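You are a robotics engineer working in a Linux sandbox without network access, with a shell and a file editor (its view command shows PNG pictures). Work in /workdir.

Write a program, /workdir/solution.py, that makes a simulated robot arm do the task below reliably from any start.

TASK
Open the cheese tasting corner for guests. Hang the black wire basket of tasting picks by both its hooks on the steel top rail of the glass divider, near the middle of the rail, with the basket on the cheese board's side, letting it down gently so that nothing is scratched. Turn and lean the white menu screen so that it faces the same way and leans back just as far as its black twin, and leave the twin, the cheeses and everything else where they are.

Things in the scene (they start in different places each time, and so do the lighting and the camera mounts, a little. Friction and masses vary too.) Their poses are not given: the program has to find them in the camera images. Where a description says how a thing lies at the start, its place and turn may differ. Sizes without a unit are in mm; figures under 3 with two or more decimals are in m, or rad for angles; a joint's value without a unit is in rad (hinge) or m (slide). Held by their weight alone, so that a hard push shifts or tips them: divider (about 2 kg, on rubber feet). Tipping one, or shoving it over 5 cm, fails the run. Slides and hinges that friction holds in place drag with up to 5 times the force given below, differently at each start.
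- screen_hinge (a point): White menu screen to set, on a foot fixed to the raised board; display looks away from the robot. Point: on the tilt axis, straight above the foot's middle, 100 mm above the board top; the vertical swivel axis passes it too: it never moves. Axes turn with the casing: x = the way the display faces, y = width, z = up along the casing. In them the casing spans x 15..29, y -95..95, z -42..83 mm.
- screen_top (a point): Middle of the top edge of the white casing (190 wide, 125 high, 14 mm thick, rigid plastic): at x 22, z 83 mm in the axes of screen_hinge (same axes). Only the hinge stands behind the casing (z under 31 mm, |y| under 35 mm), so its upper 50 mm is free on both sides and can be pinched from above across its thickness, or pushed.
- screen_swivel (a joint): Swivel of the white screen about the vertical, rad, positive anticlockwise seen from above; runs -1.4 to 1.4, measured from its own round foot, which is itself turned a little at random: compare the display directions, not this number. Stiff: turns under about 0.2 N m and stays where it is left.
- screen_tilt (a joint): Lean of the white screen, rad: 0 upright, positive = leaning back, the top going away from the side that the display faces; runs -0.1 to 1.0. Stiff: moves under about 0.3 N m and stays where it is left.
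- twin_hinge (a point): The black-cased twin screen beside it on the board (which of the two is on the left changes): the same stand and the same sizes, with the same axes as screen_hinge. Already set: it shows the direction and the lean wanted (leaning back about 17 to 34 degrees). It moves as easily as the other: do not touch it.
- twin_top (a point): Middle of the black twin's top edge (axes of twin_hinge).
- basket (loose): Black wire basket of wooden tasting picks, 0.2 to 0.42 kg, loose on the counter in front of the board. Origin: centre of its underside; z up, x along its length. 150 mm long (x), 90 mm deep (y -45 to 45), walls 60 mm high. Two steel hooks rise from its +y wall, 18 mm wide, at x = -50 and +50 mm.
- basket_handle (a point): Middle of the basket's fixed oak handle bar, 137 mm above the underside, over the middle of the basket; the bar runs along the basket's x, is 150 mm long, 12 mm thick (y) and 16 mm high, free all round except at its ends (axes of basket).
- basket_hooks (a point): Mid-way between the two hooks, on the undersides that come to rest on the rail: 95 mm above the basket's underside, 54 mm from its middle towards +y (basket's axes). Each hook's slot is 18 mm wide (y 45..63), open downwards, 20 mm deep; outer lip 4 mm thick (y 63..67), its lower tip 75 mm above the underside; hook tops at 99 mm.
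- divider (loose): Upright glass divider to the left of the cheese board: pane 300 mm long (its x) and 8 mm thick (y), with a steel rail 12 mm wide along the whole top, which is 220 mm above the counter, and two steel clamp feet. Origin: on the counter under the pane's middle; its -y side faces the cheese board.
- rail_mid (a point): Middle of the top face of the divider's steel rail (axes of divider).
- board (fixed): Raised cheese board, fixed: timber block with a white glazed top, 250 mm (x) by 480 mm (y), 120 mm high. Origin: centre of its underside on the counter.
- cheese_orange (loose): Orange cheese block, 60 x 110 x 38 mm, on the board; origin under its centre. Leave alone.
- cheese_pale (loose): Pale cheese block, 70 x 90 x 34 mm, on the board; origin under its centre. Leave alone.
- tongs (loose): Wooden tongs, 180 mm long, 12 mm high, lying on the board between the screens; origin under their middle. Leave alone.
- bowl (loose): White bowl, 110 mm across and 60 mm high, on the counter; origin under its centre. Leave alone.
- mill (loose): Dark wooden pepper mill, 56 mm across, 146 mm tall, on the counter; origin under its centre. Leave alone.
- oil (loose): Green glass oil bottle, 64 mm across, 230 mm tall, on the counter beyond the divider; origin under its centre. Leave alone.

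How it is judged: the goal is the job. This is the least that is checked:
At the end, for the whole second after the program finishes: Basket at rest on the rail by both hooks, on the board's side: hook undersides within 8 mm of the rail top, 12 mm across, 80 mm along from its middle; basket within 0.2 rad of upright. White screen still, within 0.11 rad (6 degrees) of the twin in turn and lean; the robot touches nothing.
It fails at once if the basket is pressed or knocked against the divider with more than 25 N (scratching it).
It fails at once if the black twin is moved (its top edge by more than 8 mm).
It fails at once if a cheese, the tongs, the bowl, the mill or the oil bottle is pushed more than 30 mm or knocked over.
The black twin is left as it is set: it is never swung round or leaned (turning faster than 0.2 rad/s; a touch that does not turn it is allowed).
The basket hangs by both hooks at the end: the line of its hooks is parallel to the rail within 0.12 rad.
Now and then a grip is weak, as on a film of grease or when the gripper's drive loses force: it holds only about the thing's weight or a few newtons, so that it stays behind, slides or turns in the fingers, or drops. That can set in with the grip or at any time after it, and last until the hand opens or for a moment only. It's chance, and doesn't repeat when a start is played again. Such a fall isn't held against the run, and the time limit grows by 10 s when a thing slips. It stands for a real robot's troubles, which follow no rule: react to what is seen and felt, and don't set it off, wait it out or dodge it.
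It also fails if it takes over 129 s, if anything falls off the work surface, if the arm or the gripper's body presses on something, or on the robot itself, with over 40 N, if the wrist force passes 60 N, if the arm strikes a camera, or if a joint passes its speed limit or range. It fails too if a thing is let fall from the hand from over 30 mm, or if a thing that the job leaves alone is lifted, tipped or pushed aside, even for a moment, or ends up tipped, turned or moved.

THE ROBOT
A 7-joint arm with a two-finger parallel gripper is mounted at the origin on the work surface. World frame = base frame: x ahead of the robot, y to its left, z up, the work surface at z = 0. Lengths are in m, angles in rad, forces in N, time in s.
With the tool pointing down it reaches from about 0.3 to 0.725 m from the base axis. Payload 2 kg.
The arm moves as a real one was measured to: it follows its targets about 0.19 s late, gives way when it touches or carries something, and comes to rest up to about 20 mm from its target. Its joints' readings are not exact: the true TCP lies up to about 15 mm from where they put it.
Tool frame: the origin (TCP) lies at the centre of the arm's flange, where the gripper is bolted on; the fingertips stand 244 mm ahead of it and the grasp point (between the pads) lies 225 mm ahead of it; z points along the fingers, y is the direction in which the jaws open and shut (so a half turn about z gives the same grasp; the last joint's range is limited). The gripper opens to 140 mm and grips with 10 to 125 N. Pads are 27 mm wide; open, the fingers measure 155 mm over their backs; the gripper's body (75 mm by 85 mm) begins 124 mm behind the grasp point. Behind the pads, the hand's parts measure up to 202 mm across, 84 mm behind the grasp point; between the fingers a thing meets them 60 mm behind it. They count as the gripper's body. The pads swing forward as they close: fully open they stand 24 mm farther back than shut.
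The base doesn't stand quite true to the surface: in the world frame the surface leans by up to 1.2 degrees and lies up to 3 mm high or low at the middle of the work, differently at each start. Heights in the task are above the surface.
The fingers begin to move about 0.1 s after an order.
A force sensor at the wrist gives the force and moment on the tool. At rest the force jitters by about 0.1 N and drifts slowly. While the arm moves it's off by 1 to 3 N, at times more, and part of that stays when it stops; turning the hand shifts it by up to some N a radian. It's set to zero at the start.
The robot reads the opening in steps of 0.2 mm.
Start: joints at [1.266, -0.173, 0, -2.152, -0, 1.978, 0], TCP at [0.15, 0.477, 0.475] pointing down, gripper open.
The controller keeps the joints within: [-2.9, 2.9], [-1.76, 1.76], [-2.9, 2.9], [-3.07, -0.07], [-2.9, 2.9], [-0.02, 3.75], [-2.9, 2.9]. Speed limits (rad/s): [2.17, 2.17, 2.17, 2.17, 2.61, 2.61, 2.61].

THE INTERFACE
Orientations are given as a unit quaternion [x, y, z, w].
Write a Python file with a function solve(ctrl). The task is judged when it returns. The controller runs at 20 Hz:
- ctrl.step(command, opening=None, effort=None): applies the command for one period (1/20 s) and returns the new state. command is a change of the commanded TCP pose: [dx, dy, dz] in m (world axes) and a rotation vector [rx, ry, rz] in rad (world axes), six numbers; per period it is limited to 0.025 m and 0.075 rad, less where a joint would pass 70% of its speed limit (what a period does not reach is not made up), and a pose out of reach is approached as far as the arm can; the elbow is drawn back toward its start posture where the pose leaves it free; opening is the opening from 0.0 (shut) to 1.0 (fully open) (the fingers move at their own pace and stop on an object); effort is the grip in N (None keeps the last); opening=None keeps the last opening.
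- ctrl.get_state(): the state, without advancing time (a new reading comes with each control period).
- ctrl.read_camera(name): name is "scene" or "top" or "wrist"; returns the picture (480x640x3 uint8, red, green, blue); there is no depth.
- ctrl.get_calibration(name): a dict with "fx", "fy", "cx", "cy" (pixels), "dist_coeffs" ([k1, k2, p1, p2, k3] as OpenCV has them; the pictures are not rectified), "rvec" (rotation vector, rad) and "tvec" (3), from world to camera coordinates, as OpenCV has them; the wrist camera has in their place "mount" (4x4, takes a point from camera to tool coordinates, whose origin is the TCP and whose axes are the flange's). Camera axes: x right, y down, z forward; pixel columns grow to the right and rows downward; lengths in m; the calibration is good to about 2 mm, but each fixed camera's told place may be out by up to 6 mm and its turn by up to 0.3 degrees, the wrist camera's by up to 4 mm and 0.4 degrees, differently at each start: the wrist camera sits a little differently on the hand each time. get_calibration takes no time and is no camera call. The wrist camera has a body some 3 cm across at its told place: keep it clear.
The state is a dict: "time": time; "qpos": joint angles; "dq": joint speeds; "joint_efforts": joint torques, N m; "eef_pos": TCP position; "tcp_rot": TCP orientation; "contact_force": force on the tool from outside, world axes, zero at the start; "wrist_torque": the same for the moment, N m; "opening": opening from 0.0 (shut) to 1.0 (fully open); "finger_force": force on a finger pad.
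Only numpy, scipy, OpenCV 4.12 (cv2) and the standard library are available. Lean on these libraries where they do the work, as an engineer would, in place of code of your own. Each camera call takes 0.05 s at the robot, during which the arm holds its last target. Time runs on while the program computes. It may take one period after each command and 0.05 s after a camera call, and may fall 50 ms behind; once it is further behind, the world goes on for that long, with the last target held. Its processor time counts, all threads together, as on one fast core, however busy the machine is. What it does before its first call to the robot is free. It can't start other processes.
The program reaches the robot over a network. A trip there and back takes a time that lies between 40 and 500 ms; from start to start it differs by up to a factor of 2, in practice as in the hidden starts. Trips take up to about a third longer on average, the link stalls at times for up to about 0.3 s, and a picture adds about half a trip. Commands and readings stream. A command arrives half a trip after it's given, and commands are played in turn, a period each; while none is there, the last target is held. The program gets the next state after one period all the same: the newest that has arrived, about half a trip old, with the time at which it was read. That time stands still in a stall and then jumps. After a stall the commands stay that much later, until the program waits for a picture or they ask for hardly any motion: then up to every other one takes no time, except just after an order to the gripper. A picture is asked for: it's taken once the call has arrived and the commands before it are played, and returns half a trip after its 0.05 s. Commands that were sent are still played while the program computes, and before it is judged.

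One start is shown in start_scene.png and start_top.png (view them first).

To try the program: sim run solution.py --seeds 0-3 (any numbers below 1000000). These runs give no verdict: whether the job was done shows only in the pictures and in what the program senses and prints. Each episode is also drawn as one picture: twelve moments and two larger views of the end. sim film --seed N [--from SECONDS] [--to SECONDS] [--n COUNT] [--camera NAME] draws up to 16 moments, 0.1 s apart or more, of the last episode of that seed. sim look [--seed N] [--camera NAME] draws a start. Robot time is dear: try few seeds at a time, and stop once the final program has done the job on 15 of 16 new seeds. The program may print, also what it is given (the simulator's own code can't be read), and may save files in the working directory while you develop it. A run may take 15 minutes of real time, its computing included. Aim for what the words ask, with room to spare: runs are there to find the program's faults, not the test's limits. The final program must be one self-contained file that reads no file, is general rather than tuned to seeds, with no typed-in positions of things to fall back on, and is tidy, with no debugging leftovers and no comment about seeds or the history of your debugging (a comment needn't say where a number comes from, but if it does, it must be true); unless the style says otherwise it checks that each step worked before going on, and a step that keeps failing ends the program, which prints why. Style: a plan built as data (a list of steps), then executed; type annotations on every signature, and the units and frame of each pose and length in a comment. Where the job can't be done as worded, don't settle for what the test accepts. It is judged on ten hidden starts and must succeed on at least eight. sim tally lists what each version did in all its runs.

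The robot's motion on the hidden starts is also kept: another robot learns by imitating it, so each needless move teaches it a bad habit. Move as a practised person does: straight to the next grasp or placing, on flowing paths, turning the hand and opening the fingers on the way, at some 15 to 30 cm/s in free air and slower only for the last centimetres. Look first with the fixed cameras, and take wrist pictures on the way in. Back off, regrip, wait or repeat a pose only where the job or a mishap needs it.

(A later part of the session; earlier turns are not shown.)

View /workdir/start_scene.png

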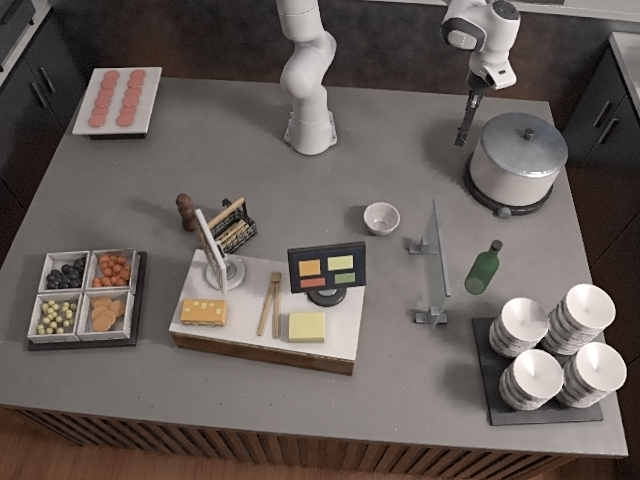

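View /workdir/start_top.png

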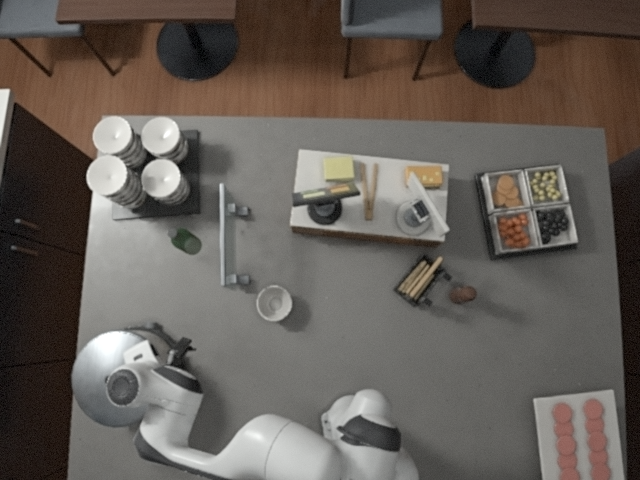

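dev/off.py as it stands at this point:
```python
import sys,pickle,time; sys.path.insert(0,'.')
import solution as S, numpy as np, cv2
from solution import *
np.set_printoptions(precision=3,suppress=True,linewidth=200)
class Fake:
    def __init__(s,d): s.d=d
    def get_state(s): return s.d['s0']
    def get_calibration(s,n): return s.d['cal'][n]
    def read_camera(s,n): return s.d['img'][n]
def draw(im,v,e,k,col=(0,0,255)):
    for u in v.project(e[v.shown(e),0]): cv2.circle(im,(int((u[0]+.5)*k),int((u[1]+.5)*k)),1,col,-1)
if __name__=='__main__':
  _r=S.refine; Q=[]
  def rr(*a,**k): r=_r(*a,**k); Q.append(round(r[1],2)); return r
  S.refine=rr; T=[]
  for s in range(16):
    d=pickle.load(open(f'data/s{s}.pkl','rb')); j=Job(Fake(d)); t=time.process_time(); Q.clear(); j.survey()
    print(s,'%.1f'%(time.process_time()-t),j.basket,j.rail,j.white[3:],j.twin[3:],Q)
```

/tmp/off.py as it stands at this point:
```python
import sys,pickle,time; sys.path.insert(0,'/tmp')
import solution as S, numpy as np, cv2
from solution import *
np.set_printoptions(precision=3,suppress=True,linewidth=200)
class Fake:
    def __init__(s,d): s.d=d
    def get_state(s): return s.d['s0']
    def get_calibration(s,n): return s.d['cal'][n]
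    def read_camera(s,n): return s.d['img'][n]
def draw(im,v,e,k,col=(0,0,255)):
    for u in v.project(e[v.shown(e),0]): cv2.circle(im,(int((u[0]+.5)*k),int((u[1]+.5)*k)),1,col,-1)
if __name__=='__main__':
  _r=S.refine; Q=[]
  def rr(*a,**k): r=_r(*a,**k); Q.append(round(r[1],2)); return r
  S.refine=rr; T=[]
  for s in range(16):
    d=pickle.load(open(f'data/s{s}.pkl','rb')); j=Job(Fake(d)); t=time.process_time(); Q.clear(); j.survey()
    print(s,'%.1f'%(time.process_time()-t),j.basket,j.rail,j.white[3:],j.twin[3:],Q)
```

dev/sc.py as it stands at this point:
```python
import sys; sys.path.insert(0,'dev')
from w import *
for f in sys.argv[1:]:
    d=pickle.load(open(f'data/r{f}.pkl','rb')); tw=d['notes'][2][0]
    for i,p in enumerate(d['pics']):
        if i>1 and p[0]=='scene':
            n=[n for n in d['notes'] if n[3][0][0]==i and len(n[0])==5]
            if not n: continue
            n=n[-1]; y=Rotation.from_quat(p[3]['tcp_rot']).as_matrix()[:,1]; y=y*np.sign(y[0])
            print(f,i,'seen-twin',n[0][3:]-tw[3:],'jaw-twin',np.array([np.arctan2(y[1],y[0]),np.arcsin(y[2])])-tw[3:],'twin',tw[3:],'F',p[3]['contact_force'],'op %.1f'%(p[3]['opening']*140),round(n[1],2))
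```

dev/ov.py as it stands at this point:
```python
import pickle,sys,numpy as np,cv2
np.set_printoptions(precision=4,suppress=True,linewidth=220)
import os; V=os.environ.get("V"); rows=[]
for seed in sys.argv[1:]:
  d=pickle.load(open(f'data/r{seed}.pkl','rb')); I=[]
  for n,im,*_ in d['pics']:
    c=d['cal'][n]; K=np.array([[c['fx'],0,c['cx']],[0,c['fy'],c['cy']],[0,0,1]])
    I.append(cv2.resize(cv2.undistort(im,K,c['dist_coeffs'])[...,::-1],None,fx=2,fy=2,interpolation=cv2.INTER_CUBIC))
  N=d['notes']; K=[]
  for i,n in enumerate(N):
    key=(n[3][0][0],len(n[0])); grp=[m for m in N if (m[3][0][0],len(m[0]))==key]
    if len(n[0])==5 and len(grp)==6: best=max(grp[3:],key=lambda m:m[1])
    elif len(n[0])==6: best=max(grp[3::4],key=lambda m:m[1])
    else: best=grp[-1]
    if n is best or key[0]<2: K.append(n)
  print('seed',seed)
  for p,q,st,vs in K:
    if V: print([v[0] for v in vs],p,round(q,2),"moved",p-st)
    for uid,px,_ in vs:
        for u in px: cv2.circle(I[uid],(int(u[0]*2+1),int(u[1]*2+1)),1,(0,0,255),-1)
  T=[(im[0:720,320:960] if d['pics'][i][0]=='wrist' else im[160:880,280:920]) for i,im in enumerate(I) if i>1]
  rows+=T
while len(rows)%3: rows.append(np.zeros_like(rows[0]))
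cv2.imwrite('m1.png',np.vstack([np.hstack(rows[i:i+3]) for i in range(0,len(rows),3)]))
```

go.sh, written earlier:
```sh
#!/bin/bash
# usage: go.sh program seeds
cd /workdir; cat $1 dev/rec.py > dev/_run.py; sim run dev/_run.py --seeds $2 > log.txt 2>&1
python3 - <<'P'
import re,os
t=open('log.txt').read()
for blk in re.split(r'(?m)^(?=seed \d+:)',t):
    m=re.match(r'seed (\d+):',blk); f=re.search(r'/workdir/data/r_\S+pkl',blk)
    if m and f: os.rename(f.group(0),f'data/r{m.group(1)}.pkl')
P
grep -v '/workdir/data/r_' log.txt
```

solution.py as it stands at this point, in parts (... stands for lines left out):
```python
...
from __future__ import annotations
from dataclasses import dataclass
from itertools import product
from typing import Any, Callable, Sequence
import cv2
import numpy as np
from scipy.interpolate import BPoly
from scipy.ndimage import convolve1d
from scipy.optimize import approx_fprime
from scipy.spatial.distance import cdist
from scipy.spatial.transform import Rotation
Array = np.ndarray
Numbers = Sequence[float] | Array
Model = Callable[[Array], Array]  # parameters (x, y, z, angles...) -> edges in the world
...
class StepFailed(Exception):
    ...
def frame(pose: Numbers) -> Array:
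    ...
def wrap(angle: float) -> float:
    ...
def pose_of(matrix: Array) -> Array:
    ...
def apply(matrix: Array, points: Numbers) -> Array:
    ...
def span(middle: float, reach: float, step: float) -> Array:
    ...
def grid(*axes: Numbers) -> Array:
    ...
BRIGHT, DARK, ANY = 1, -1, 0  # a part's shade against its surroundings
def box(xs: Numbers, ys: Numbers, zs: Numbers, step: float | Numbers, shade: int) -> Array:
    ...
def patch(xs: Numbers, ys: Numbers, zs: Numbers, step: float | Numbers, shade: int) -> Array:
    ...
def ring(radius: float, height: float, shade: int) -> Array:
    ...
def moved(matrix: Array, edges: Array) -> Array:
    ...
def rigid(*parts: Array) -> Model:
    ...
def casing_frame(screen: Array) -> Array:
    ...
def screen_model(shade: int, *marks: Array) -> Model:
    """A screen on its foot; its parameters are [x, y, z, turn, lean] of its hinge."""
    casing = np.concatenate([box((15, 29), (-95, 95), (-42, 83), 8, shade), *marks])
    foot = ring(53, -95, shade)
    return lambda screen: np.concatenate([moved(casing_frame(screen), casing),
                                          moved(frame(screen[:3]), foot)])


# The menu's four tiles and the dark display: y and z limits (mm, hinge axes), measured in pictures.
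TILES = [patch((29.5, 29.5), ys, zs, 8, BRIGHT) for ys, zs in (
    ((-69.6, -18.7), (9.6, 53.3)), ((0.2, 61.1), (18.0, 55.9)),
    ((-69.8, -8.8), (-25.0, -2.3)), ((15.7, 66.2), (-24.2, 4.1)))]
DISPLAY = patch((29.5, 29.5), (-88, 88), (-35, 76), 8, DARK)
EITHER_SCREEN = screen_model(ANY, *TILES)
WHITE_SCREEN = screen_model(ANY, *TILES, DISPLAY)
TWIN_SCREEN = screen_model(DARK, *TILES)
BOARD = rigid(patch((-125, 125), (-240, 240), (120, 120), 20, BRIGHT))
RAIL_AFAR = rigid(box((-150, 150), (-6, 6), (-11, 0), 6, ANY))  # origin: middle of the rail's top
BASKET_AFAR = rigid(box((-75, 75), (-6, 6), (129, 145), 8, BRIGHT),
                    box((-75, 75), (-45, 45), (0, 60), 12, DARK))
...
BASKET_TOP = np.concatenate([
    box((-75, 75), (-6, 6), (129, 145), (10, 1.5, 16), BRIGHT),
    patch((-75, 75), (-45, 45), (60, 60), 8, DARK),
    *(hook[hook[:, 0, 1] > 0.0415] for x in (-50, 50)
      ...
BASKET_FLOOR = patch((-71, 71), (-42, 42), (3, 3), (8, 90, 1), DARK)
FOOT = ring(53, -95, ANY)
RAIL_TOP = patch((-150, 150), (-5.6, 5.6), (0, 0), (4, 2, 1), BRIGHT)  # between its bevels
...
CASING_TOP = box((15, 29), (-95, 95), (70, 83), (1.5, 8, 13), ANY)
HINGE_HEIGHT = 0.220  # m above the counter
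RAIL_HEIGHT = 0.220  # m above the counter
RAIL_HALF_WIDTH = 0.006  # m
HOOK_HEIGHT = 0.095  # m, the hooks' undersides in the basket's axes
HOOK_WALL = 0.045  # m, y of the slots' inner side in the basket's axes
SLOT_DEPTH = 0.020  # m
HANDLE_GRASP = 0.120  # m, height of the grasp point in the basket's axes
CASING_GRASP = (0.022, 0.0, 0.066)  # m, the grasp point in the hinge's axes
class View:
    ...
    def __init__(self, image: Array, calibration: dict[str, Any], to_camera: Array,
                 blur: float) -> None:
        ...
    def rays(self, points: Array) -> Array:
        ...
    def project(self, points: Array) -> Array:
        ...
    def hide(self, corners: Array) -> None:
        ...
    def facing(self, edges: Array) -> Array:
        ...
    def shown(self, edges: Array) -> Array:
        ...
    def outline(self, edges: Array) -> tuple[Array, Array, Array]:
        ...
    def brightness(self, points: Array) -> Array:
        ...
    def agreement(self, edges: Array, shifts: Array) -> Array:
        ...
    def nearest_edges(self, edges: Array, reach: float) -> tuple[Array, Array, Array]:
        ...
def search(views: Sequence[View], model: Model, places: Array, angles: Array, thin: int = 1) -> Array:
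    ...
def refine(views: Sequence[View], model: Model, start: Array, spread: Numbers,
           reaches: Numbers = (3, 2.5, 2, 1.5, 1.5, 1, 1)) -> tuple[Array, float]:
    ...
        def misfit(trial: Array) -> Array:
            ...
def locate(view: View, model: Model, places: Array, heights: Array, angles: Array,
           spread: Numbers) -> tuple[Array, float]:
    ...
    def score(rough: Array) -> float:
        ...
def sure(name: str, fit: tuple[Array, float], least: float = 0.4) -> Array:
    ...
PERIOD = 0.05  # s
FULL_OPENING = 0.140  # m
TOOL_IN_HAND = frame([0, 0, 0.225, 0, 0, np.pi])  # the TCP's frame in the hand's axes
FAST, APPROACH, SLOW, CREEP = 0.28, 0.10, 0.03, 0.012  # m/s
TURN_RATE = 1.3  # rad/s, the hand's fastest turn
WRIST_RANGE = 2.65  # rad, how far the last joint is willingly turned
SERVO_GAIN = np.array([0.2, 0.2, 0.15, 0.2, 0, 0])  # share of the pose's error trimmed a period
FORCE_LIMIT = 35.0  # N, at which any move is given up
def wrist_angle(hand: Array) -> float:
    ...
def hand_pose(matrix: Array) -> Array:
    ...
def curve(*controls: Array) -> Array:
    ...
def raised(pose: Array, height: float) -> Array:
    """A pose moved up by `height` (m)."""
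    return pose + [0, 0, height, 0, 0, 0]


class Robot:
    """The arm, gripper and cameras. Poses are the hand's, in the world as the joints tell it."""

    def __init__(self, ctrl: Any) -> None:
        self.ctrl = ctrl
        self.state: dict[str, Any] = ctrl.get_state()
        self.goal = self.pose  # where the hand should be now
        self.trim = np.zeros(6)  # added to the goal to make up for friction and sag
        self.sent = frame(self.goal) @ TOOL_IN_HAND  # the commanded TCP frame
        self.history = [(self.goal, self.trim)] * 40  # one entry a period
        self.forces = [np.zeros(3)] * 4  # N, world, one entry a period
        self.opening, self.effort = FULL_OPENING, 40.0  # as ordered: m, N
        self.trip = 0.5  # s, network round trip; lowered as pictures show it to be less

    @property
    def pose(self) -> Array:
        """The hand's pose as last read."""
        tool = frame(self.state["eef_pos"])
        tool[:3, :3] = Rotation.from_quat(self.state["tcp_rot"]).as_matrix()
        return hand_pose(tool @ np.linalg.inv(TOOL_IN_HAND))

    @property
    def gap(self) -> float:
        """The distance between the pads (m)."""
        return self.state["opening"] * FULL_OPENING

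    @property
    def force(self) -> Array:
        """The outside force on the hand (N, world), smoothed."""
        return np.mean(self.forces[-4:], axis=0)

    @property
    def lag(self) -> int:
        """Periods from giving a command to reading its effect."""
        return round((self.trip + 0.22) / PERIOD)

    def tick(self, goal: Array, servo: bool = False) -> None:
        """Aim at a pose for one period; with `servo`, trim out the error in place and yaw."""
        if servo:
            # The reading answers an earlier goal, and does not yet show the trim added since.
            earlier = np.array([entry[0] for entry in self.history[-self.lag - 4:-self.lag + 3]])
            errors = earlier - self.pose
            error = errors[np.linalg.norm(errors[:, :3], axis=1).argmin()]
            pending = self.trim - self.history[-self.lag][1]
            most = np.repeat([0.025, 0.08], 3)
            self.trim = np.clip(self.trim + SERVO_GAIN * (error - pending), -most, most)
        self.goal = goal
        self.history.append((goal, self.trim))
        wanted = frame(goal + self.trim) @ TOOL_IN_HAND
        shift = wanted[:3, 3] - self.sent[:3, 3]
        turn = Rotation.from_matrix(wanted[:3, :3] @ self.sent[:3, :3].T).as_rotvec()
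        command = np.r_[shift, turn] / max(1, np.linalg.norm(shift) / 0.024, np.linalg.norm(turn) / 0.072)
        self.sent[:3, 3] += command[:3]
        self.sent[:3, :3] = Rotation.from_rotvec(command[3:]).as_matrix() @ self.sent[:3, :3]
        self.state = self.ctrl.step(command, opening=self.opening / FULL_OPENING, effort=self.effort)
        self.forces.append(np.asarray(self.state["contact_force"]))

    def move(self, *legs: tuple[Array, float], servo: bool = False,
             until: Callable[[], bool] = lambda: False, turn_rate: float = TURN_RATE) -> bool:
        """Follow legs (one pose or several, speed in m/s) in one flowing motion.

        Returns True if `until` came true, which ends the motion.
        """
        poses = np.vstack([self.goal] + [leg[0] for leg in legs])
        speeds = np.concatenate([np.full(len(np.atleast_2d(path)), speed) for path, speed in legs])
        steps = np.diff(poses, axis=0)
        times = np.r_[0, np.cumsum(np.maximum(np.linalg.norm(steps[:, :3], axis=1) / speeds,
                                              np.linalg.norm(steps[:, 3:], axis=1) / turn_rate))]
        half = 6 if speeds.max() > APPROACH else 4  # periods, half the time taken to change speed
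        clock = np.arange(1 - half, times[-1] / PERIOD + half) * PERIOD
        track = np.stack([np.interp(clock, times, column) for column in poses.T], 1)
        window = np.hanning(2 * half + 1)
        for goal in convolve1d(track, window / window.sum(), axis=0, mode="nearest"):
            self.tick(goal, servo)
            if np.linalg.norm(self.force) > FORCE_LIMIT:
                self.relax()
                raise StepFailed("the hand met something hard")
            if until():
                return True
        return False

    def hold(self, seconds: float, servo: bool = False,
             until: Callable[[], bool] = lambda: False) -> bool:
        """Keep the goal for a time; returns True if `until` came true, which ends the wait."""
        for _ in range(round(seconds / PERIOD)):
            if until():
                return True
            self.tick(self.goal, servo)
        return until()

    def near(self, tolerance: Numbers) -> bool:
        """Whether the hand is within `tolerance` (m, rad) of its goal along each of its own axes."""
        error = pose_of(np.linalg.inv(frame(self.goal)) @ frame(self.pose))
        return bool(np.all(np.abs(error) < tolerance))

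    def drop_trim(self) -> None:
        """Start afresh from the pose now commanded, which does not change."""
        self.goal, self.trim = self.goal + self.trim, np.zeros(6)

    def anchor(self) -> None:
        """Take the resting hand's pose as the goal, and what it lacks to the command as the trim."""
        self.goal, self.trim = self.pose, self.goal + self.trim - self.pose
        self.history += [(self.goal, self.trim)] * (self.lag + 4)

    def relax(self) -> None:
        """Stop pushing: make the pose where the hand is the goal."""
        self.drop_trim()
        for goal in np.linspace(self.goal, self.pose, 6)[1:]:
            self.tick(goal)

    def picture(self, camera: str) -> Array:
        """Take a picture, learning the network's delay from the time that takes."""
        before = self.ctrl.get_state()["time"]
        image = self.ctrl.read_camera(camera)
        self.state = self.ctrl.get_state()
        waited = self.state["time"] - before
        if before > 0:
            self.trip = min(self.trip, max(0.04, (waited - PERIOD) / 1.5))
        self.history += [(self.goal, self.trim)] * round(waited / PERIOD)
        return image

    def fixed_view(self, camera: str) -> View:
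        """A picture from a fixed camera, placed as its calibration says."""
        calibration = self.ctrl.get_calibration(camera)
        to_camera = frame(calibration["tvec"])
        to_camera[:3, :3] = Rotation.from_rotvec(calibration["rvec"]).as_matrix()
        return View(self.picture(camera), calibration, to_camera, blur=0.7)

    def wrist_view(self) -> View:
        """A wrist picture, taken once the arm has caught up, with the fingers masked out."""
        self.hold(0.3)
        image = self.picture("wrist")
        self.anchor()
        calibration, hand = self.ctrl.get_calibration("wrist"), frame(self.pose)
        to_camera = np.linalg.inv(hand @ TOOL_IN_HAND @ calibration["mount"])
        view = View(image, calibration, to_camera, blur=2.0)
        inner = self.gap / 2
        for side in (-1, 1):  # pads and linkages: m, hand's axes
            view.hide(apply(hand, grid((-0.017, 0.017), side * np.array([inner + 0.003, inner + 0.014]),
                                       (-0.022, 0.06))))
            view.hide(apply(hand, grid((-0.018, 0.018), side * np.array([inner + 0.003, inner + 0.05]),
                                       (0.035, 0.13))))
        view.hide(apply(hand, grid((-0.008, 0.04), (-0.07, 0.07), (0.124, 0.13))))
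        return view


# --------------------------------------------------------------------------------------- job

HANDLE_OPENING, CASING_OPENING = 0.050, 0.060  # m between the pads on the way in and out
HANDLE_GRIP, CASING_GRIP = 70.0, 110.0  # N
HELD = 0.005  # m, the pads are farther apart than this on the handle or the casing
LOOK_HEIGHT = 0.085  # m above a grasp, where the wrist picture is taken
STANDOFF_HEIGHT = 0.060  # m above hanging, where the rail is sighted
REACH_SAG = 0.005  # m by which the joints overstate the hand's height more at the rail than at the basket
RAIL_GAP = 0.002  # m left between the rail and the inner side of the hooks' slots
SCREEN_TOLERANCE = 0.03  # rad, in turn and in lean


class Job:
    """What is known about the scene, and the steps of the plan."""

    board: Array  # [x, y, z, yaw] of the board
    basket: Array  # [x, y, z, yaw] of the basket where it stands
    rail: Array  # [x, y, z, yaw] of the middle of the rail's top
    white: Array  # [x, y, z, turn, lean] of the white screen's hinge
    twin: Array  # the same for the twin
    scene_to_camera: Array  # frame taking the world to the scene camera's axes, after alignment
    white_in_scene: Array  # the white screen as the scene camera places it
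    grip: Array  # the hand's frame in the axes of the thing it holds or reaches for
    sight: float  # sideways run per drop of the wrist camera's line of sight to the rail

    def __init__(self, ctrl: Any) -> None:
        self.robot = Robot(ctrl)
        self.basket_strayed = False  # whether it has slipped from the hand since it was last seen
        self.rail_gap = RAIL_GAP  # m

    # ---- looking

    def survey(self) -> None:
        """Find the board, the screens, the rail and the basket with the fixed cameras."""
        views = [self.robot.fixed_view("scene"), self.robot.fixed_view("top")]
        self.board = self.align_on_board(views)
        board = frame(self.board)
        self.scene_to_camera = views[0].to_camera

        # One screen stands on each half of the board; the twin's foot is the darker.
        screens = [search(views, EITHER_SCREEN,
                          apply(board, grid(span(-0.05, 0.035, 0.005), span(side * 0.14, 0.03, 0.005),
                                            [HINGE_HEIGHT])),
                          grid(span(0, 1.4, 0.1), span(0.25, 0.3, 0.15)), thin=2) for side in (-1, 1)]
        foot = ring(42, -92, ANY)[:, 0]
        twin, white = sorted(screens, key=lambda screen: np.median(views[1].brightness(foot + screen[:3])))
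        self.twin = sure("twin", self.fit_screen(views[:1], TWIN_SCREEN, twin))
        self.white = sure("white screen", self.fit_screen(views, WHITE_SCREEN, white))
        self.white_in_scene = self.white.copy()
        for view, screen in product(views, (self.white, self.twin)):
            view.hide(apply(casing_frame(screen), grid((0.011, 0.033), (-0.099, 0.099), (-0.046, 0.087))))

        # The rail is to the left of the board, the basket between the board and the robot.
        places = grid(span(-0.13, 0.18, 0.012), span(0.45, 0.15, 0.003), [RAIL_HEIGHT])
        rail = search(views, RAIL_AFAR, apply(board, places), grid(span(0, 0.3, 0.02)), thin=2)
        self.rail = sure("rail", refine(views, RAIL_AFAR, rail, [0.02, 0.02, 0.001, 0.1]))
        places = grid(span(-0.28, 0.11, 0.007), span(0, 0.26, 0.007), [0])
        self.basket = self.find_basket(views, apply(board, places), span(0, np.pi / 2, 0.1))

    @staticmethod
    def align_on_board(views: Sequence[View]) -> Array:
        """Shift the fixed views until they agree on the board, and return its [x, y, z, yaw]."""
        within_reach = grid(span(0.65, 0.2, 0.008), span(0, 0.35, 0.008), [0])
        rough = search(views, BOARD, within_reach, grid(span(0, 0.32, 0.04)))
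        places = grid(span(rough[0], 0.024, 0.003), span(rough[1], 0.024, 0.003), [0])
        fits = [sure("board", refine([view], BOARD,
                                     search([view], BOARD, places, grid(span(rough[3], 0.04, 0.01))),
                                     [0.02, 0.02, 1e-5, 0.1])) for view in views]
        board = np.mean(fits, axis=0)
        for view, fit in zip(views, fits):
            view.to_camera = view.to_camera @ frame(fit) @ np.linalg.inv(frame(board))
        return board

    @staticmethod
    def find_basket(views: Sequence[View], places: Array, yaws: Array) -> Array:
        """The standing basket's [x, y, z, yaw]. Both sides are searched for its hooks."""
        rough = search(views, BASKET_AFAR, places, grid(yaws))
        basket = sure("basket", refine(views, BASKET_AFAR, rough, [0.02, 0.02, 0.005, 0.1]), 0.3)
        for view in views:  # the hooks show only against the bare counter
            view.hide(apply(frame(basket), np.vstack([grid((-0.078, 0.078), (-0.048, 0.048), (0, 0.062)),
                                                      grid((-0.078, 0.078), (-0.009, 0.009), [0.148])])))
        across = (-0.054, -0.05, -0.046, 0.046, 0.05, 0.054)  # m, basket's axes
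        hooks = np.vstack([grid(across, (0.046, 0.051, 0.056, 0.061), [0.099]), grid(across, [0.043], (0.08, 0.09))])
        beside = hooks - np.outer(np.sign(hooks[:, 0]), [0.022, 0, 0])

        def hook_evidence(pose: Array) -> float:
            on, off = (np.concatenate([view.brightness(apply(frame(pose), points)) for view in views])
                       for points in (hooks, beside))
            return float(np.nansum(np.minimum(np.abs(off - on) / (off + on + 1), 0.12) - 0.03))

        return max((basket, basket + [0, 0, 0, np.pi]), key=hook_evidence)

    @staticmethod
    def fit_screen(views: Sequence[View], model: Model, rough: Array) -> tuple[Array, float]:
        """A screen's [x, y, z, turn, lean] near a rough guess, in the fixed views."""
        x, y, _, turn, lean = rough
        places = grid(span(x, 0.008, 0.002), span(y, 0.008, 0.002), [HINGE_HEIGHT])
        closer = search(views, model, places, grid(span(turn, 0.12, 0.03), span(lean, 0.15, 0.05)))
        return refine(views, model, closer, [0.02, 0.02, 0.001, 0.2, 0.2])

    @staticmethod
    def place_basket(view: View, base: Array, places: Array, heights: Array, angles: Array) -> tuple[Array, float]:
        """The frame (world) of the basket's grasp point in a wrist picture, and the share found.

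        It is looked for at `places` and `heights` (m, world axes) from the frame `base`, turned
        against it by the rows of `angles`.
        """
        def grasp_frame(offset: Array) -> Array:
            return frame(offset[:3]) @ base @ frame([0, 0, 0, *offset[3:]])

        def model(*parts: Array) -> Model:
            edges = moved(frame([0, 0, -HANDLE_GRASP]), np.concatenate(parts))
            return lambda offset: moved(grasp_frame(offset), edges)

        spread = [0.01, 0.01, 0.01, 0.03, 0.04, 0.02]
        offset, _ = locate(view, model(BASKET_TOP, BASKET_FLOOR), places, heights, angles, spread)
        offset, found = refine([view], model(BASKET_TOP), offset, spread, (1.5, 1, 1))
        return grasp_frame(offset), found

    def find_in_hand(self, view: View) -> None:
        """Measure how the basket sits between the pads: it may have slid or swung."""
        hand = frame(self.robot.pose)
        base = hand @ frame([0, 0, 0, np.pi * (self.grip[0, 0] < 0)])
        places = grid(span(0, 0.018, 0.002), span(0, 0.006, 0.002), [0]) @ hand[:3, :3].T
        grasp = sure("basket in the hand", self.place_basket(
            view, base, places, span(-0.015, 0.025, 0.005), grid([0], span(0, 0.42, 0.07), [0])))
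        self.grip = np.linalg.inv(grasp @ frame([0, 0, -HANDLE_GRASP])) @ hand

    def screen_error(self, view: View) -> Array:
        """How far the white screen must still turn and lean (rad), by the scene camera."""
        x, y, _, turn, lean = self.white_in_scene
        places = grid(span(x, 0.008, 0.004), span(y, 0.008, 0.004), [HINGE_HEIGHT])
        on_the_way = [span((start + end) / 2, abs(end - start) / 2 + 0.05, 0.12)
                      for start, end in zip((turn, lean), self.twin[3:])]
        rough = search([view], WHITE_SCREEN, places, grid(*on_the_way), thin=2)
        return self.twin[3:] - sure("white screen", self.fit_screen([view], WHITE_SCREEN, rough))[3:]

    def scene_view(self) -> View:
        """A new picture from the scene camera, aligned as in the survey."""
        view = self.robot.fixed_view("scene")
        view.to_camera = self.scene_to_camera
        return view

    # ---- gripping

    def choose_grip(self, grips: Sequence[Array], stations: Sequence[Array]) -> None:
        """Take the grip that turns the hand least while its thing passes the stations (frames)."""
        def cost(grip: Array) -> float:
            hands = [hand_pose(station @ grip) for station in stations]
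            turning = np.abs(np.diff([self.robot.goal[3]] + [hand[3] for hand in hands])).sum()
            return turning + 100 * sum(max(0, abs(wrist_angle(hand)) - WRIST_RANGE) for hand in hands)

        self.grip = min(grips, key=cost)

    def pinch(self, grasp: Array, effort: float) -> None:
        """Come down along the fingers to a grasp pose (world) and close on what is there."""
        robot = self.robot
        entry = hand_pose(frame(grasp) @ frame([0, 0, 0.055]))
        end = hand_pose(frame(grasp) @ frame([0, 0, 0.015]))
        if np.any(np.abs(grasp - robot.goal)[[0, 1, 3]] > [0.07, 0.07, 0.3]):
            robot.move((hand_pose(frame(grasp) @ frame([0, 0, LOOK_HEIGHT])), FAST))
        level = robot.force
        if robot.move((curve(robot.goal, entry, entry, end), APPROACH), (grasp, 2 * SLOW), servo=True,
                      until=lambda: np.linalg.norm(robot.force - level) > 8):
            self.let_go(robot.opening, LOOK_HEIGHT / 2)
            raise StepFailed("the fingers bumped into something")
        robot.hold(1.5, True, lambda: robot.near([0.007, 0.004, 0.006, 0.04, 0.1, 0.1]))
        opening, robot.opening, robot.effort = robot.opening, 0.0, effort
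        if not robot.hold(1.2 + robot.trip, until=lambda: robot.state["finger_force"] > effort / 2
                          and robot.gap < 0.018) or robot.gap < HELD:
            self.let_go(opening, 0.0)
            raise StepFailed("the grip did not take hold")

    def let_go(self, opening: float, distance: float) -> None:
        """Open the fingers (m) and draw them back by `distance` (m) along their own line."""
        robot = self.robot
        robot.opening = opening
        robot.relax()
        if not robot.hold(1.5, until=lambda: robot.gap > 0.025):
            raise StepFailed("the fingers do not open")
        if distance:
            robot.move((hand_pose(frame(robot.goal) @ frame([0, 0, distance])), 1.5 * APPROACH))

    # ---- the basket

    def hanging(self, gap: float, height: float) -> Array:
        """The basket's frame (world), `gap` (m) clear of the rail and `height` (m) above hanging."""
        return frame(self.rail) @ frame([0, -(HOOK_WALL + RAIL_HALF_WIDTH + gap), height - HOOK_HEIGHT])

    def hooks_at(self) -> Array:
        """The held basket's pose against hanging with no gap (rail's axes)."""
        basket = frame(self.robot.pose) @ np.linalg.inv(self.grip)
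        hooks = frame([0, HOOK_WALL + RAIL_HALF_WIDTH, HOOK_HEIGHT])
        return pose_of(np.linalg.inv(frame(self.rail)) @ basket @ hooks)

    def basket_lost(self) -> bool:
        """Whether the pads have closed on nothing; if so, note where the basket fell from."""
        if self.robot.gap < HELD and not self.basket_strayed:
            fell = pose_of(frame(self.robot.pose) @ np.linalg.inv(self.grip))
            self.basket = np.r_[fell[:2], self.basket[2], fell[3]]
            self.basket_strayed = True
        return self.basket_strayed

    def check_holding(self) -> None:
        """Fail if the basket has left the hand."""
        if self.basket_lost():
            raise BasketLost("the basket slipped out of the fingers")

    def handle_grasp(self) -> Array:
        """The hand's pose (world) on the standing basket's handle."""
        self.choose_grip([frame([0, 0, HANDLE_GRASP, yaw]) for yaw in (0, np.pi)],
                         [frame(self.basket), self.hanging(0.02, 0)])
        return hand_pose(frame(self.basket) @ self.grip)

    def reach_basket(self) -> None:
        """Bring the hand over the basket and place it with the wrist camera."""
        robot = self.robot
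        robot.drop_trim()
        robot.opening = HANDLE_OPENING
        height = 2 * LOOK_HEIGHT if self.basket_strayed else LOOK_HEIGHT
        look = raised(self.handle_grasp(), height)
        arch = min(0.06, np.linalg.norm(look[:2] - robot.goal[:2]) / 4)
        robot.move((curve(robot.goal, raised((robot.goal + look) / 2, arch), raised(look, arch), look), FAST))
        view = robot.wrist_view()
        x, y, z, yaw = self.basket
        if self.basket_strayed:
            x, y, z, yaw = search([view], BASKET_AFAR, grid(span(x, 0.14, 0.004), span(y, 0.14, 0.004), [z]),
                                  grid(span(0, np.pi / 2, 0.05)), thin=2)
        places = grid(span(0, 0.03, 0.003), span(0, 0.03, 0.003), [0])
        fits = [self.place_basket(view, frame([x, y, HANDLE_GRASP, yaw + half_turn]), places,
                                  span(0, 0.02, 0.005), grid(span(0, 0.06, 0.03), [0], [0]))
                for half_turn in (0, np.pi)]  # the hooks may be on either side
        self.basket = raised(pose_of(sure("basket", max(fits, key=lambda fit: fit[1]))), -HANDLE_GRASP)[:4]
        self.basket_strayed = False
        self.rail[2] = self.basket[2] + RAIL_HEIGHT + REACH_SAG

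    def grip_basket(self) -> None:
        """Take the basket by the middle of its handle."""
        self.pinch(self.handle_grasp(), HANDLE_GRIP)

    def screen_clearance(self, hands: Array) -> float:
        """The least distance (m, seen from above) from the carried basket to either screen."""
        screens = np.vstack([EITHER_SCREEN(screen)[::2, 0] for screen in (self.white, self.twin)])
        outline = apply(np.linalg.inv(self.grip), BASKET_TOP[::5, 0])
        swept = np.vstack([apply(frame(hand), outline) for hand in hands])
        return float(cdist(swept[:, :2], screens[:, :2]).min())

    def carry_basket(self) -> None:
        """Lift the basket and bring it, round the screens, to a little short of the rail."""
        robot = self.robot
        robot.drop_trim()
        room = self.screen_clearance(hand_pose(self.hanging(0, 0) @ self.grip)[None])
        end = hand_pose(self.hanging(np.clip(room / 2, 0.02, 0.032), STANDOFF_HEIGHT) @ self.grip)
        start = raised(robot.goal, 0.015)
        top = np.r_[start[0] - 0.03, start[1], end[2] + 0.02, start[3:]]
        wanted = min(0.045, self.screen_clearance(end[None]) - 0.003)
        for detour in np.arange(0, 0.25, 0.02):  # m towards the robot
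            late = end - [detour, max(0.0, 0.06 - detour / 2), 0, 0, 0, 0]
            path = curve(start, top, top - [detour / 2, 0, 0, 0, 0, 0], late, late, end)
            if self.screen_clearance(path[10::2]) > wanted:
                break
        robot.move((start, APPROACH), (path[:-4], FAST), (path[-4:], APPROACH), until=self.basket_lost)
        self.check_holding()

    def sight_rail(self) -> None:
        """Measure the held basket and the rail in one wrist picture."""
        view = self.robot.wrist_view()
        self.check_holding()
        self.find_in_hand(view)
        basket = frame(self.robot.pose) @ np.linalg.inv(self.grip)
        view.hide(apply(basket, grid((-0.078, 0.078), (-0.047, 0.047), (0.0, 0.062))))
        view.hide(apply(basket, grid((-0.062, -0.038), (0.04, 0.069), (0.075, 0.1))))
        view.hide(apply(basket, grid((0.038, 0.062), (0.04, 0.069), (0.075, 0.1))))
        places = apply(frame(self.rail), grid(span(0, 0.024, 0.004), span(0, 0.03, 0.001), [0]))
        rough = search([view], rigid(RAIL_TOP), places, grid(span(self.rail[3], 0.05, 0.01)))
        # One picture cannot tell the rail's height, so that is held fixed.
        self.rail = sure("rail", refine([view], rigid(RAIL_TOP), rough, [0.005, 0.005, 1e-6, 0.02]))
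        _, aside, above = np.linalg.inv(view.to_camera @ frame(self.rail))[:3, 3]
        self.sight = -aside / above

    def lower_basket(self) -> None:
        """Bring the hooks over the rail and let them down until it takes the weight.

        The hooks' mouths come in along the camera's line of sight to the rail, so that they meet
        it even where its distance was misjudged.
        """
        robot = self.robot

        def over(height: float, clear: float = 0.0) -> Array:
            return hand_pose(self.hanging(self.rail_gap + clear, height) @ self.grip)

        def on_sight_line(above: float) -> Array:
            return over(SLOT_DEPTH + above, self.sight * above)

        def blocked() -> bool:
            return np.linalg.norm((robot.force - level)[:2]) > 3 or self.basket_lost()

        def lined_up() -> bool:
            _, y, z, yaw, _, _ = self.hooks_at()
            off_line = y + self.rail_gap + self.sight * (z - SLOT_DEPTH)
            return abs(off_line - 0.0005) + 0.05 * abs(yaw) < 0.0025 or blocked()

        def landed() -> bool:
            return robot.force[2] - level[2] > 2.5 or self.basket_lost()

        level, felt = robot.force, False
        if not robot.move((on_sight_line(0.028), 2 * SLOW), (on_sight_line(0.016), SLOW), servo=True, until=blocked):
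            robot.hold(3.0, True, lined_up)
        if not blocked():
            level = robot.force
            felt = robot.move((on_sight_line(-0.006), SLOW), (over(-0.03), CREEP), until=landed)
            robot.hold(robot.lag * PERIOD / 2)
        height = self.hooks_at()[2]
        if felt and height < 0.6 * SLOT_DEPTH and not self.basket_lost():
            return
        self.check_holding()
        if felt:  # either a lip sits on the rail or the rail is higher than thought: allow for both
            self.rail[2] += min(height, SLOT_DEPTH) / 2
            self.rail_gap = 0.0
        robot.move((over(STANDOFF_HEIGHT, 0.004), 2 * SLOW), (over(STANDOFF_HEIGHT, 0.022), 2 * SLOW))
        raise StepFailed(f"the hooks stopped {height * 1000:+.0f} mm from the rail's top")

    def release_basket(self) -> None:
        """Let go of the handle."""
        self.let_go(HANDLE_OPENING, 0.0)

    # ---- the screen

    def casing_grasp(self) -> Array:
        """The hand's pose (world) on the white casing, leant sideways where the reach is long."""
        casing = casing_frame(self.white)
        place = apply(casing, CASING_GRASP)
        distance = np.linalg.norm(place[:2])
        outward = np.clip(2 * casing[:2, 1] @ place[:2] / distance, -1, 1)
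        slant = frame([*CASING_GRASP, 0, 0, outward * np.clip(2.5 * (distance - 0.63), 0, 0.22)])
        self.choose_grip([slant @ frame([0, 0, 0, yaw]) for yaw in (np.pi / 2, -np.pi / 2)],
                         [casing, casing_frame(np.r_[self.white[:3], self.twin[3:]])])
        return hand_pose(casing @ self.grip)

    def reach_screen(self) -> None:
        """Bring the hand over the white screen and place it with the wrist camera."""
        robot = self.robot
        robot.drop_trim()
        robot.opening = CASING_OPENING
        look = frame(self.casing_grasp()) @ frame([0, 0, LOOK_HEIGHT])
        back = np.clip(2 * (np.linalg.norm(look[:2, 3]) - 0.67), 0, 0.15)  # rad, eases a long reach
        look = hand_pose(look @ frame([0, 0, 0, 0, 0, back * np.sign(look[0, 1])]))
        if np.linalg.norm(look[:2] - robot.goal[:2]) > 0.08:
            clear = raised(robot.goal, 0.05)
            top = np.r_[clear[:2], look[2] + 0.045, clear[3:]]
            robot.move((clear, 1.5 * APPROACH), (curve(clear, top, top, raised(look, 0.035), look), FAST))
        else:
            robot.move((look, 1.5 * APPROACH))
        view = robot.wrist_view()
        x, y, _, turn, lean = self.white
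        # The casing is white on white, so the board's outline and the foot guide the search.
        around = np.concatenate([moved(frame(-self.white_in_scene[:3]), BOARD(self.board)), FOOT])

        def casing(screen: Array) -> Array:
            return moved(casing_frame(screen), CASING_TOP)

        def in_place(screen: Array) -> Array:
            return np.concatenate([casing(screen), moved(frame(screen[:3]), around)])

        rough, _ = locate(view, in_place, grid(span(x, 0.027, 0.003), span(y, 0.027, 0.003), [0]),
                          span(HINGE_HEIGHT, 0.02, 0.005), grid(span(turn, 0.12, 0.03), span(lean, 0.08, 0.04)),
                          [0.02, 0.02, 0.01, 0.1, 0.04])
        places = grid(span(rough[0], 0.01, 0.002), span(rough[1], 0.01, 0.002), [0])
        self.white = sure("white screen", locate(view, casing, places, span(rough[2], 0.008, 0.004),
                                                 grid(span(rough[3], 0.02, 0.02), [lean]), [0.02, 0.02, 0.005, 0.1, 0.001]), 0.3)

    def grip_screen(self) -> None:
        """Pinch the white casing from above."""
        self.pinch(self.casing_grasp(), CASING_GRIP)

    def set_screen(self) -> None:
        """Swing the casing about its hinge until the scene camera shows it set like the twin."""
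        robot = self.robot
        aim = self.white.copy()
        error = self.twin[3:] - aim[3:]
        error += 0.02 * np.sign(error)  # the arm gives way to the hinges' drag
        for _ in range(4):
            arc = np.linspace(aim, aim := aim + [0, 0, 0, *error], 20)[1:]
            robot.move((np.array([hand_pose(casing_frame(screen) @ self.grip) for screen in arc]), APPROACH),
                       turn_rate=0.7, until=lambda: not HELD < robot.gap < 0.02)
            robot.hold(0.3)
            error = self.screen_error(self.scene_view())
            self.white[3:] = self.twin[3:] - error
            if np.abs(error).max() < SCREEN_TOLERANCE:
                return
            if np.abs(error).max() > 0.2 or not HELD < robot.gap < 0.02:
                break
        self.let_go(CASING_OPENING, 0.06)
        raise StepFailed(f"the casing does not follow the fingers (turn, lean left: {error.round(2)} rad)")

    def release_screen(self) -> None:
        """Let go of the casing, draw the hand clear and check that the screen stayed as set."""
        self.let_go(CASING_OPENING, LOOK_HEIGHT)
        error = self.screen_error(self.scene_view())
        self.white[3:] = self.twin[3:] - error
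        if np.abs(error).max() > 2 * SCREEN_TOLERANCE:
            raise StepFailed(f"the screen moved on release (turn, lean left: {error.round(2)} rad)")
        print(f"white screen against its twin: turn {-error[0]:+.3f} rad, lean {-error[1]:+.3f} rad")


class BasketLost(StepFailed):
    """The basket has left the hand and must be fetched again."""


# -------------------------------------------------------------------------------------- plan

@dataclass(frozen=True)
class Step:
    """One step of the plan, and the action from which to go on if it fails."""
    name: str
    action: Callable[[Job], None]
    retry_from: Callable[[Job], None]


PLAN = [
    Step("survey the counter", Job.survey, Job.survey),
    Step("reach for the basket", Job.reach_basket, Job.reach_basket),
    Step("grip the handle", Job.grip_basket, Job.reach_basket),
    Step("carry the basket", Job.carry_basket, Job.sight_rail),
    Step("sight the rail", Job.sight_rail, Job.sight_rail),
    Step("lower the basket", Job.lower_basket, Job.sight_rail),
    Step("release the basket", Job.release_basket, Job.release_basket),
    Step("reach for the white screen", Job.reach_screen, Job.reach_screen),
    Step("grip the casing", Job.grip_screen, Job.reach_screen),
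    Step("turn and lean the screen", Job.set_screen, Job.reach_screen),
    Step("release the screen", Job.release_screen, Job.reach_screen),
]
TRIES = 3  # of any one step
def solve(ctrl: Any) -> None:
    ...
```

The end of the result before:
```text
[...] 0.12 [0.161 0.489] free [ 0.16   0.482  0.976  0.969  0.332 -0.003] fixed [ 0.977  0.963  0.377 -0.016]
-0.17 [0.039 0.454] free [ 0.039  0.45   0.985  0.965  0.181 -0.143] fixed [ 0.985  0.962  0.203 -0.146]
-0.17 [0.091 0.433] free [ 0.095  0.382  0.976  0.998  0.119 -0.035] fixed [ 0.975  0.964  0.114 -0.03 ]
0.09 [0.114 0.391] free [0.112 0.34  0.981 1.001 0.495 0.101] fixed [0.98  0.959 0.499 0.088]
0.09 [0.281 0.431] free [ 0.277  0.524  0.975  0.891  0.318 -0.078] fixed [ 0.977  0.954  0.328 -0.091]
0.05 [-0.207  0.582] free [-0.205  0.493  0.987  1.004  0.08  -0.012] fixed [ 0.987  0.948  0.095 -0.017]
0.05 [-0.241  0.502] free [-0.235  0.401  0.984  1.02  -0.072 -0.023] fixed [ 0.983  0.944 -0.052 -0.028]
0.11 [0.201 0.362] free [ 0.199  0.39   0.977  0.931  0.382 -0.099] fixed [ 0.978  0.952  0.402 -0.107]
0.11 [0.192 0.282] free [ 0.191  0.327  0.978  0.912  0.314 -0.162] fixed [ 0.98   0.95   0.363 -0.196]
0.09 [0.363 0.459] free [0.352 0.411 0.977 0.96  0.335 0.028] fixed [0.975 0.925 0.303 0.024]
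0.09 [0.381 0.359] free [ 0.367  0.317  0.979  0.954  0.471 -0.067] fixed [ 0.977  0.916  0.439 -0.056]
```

```bash
cd /workdir; python3 - <<'E'
s=open('solution.py').read()
def rep(a,b):
    global s
    assert s.count(a)==1,(s.count(a),a); s=s.replace(a,b)
def between(a,b,new):
    global s
    i=s.index(a); j=s.index(b,i); s=s[:i]+new+s[j:]
rep("box((15, 29), (-95, 95), (-42, 83), 8, shade)","box((16.5, 27.5), (-93.5, 93.5), (-40.5, 81.5), 8, shade)")
rep('''its parameters are [x, y, z, turn, lean] of its hinge."""''','''its parameters are [x, y, z, turn, lean] of its hinge.

    The casing's edges are rounded, so its silhouette is that of a slightly smaller box.
    """''')
between("TILES = [","EITHER_SCREEN",'''TILES = np.concatenate([patch((29.4, 29.4), ys, zs, 6, BRIGHT) for ys, zs in (
    ((-70.5, -19.6), (8.5, 50.0)), ((-0.7, 60.3), (16.4, 52.4)),
    ((-70.9, -9.9), (-24.4, -2.6)), ((14.5, 64.8), (-23.7, 3.0)))])
DISPLAY = patch((29.4, 29.4), (-86, 86), (-33, 73), 8, DARK)
''')
s=s.replace("*TILES","TILES")
rep('''self.twin = sure("twin", self.fit_screen(views[:1], TWIN_SCREEN, twin))''','''self.twin = self.read_display(views[0], TWIN_SCREEN, twin, "twin")''')
rep('''        return self.twin[3:] - sure("white screen", self.fit_screen([view], WHITE_SCREEN, rough))[3:]
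''','''        error = self.twin[3:] - self.read_display(view, WHITE_SCREEN, rough, "white screen")[3:]
        self.white[3:] = self.twin[3:] - error
        return error

    def basket_hangs(self, view: View) -> bool:
        """Whether the scene camera shows the basket on the rail, where it was put."""
        x, y, z, yaw = pose_of(self.hanging(0, 0))[:4] - [*self.offset, 0]
        places = grid(span(x, 0.03, 0.003), span(y, 0.018, 0.003), [z])
        rough = search([view], BASKET_AFAR, places, grid(span(yaw, 0.04, 0.04)))
        return refine([view], BASKET_AFAR, np.r_[rough, 0, 0], [0.01, 0.01, 0.002, 0.05, 0.02, 0.05])[1] > 0.5
''')
s=s.replace("            self.white[3:] = self.twin[3:] - error\n            if","            if")
rep('''    @staticmethod
    def place_basket''','''    def read_display(self, view: View, model: Model, rough: Array, name: str) -> Array:
        """A screen's [x, y, z, turn, lean] by its tiles alone, which look alike on both screens."""
        screen = sure(name, self.fit_screen([view], model, rough))
        return sure(name, refine([view], lambda fit: moved(casing_frame(fit), TILES),
                                 np.r_[screen[:2], HINGE_HEIGHT, screen[3:]], [0.02, 0.02, 1e-5, 0.3, 0.3]))

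    @staticmethod
    def place_basket''')
rep('''        self.basket = raised(pose_of(sure("basket", max(fits, key=lambda fit: fit[1]))), -HANDLE_GRASP)[:4]
        self.basket_strayed = False
        self.rail[2] = self.basket[2] + RAIL_HEIGHT + REACH_SAG
''','''        self.basket = raised(pose_of(sure("basket", max(fits, key=lambda fit: fit[1]))), -HANDLE_GRASP)[:4]
        self.basket_strayed = False
        if not self.offset.any():
            self.offset = self.basket[:3] - [x, y, -REACH_SAG]
            for thing in (self.board, self.rail, self.white, self.twin):
                thing[:3] += self.offset
''')
rep("        self.rail_gap = RAIL_GAP  # m\n","        self.rail_gap = RAIL_GAP  # m\n        self.offset = np.zeros(3)  # m, world: places as the arm finds them, less the fixed cameras' places\n")
rep("REACH_SAG = 0.005  # m by which the joints overstate the hand's height more at the rail than at the basket","REACH_SAG = 0.004  # m by which things seem higher to the arm at the rail's reach than at the basket's")
rep("moved(frame(-self.white_in_scene[:3]), BOARD(self.board))","moved(frame(-self.white_in_scene[:3] - self.offset), BOARD(self.board))")
rep("span(HINGE_HEIGHT, 0.02, 0.005), grid(span(turn","span(z, 0.015, 0.005), grid(span(turn")
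rep("        x, y, _, turn, lean = self.white\n","        x, y, z, turn, lean = self.white\n")
rep("grid(span(0, 0.024, 0.004), span(0, 0.03, 0.001), [0])","grid([0], span(0, 0.03, 0.0005), [0])")
rep("places = grid(span(0, 0.03, 0.003), span(0, 0.03, 0.003), [0])","places = grid(span(0, 0.036, 0.003), span(0, 0.036, 0.003), [0])")
rep("rough, [0.02, 0.02, 0.005, 0.1]), 0.3)","rough, [0.02, 0.02, 0.001, 0.1]), 0.3)")
rep("error += 0.02 * np.sign(error)","error += [0.01, 0.02] * np.sign(error)")
rep('''        if felt and height < 0.6 * SLOT_DEPTH and not self.basket_lost():
            return
        self.check_holding()
''','''        if self.basket_hangs(self.scene_view()) if self.basket_lost() else felt and height < 0.6 * SLOT_DEPTH:
            return
        self.check_holding()
''')
between("    def release_screen","class BasketLost",'''    def release_screen(self) -> None:
        """Let go of the casing and draw the hand clear."""
        self.let_go(CASING_OPENING, LOOK_HEIGHT)

    def check_result(self) -> None:
        """See that the screen stayed as set and that the basket hangs."""
        view = self.scene_view()
        turn, lean = -self.screen_error(view)
        print(f"white screen against its twin: turn {turn:+.3f} rad, lean {lean:+.3f} rad")
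        if max(abs(turn), abs(lean)) > 2 * SCREEN_TOLERANCE:
            raise StepFailed("the screen moved on release")
        print("the basket hangs on the rail" if self.basket_hangs(view) else "the basket is NOT seen on the rail")


''')
rep('''    Step("release the screen", Job.release_screen, Job.reach_screen),
''','''    Step("release the screen", Job.release_screen, Job.release_screen),
    Step("check the result", Job.check_result, Job.reach_screen),
''')
open('solution.py','w').write(s)
E
OMP_NUM_THREADS=1 python3 dev/off.py; dev/go.sh solution.py 5-8 | grep -v 'done: \(su\|re\|gr\|ca\|si\)'; python3 dev/sc.py 5 6 7 8; python3 dev/ov.py 5 6 7 8
```

```text
0 2.8 [0.426 0.04  0.002 3.169] [ 0.55   0.388  0.22  -0.099] [-1.1    0.077] [-0.219  0.539] [0.77, 0.93, 0.83, 0.92, 0.72, 0.73, 0.75]
1 2.8 [ 0.444  0.046  0.005 -1.473] [0.59  0.395 0.221 0.022] [-0.597  0.004] [0.2   0.336] [0.69, 0.88, 0.86, 0.98, 0.77, 0.54, 0.76]
2 2.1 [0.484 0.056 0.    3.347] [0.543 0.402 0.219 0.048] [-0.902  0.046] [0.033 0.555] [0.74, 0.91, 0.86, 0.96, 0.6, 0.61, 0.7]
3 1.5 [ 0.452 -0.16  -0.004 -1.003] [0.575 0.423 0.22  0.036] [-0.82   0.114] [0.345 0.412] [0.74, 0.89, 0.83, 0.97, 0.67, 0.69, 0.82]
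4 1.7 [ 0.439 -0.022  0.003  3.463] [0.499 0.395 0.222 0.104] [-0.812  0.133] [-0.025  0.563] [0.75, 0.89, 0.84, 0.95, 0.7, 0.61, 0.69]
5 2.5 [ 0.394 -0.181  0.006  2.521] [0.477 0.293 0.22  0.002] [-0.701  0.097] [0.199 0.433] [0.66, 0.84, 0.89, 0.98, 0.72, 0.61, 0.64]
6 2.2 [ 0.45  -0.169  0.002  2.566] [ 0.535  0.421  0.219 -0.024] [-0.628  0.087] [0.301 0.342] [0.77, 0.89, 0.82, 0.89, 0.74, 0.73, 0.7]
7 1.8 [ 0.449 -0.103 -0.001 -0.826] [ 0.541  0.323  0.22  -0.109] [-0.874  0.026] [0.051 0.57 ] [0.75, 0.91, 0.84, 0.95, 0.59, 0.66, 0.72]
8 1.7 [ 0.481 -0.229  0.001 -0.858] [ 0.574  0.38   0.221 -0.095] [-0.914  0.102] [0.094 0.382] [0.73, 0.91, 0.85, 0.92, 0.71, 0.77, 0.8]
9 1.6 [ 0.48  -0.075  0.004  4.041] [ 0.529  0.446  0.22  -0.01 ] [-0.507  0.117] [0.219 0.398] [0.73, 0.88, 0.91, 0.98, 0.68, 0.65, 0.67]
10 2.1 [ 0.43  -0.112  0.004 -1.313] [0.526 0.379 0.22  0.087] [-0.685  0.104] [0.217 0.343] [0.74, 0.87, 0.83, 0.93, 0.62, 0.57, 0.62]
11 2.5 [ 0.427 -0.169  0.     2.974] [ 0.514  0.421  0.221 -0.101] [-1.072  0.014] [0.16  0.503] [0.8, 0.91, 0.89, 0.97, 0.74, 0.75, 0.64]
12 2.5 [ 0.427 -0.077 -0.001 -0.13 ] [0.518 0.4   0.219 0.067] [-1.14  0.07] [0.041 0.47 ] [0.79, 0.91, 0.82, 0.98, 0.62, 0.71, 0.59]
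13 1.9 [0.455 0.013 0.    2.791] [0.497 0.369 0.22  0.048] [-0.995  0.09 ] [0.096 0.444] [0.74, 0.92, 0.9, 0.97, 0.66, 0.67, 0.66]
14 2.9 [ 0.446 -0.01  -0.002  4.105] [0.492 0.44  0.219 0.115] [-0.567  0.058] [0.112 0.395] [0.72, 0.89, 0.83, 0.96, 0.69, 0.68, 0.66]
15 2.6 [ 0.446 -0.156 -0.002 -1.033] [ 0.581  0.35   0.219 -0.103] [-0.713 -0.006] [0.279 0.435] [0.65, 0.83, 0.89, 0.98, 0.66, 0.76, 0.72]
seed 5: ran (33.55 s, 1.46 s of it while the program computed)
  peaks (forces smoothed over 0.04 s; joint_speed as a share of its limit): {'wrist_N': 7.05, 'joint_speed': 0.41}
  printed:
     19.4 s  done: lower the basket
       hooks [ 3.7 -0.2  7.  -2.2 23.5 -8.3] F [-1.5 -4.8  0.8] trip 0.36
     29.5 s  done: turn and lean the screen
    white screen against its twin: turn +0.001 rad, lean -0.014 rad
    the basket hangs on the rail
     31.9 s  done: check the result
seed 6: ran (43.91 s, 1.87 s of it while the program computed)
  peaks (forces smoothed over 0.04 s; joint_speed as a share of its limit): {'wrist_N': 5.95, 'joint_speed': 0.39}
  printed:
     19.4 s  failed to lower the basket: the hooks stopped +14 mm from the rail's top
     27.6 s  done: lower the basket
       hooks [  5.4   3.3  -7.3  -6.1  16.3 -25.2] F [-3.9 -4.4  2. ] trip 0.27
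     39.8 s  done: turn and lean the screen
    white screen against its twin: turn -0.010 rad, lean +0.014 rad
    the basket hangs on the rail
     42.3 s  done: check the result
seed 7: ran (34.78 s, 1.81 s of it while the program computed)
  peaks (forces smoothed over 0.04 s; joint_speed as a share of its limit): {'wrist_N': 8.29, 'joint_speed': 0.46}
  printed:
     19.5 s  done: lower the basket
       hooks [  1.5  -1.4   8.   -1.9  12.8 -27.6] F [-3.  -1.4  1.2] trip 0.5
     30.3 s  done: turn and lean the screen
    white screen against its twin: turn +0.001 rad, lean +0.016 rad
    the basket hangs on the rail
     33.1 s  done: check the result
seed 8: ran (35.02 s, 1.44 s of it while the program computed)
  peaks (forces smoothed over 0.04 s; joint_speed as a share of its limit): {'wrist_N': 8.7, 'joint_speed': 0.36}
  printed:
     19.5 s  done: lower the basket
       hooks [  2.9   1.3  -5.9  -6.9   2.8 -24. ] F [-1.8  2.2  2.4] trip 0.33
     31.2 s  done: turn and lean the screen
    white screen against its twin: turn +0.017 rad, lean -0.011 rad
    the basket hangs on the rail
     33.5 s  done: check the result
seed 5 drawn, picture: /workdir/pics/film_28_5.png
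seed 6 drawn, picture: /workdir/pics/film_28_6.png
seed 7 drawn, picture: /workdir/pics/film_28_7.png
seed 8 drawn, picture: /workdir/pics/film_28_8.png
4 run
5 5 seen-twin [-0.001 -0.009] jaw-twin [-0.035  0.021] twin [0.2   0.422] F [-1.252  3.816  1.28 ] op 11.6 0.94
5 6 seen-twin [ 0.001 -0.003] jaw-twin [-0.028  0.038] twin [0.2   0.422] F [-1.025 -1.101 -0.69 ] op 60.0 0.97
6 6 seen-twin [-0.05   0.022] jaw-twin [-0.061  0.03 ] twin [0.304 0.322] F [-2.016  3.824  2.458] op 10.9 0.89
6 7 seen-twin [-0.012  0.033] jaw-twin [-0.023  0.038] twin [0.304 0.322] F [ 0.611  2.384 -0.156] op 10.9 0.89
6 8 seen-twin [-0.013  0.034] jaw-twin [-0.009  0.053] twin [0.304 0.322] F [-1.111  0.541  0.299] op 60.0 0.93
7 5 seen-twin [ 0.001 -0.01 ] jaw-twin [-0.022 -0.013] twin [0.052 0.593] F [1.665 4.131 2.232] op 11.4 0.92
7 6 seen-twin [ 0.001 -0.007] jaw-twin [-0.012 -0.004] twin [0.052 0.593] F [-0.964  0.07   0.081] op 60.0 0.95
8 5 seen-twin [-0.008 -0.035] jaw-twin [-0.011 -0.002] twin [0.096 0.375] F [-2.511  5.184  1.448] op 11.2 0.86
8 6 seen-twin [0.016 0.001] jaw-twin [0.01  0.031] twin [0.096 0.375] F [-1.675  4.931  1.943] op 11.2 0.88
8 7 seen-twin [ 0.015 -0.004] jaw-twin [0.012 0.046] twin [0.096 0.375] F [ 0.705 -0.14  -1.303] op 60.0 0.92
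Traceback (most recent call last):
  File "/workdir/dev/ov.py", line 13, in <module>
    elif len(n[0])==6: best=max(grp[3::4],key=lambda m:m[1])
                            ~~~^^^^^^^^^^^^^^^^^^^^^^^^^^^^^
ValueError: max() iterable argument is empty
```

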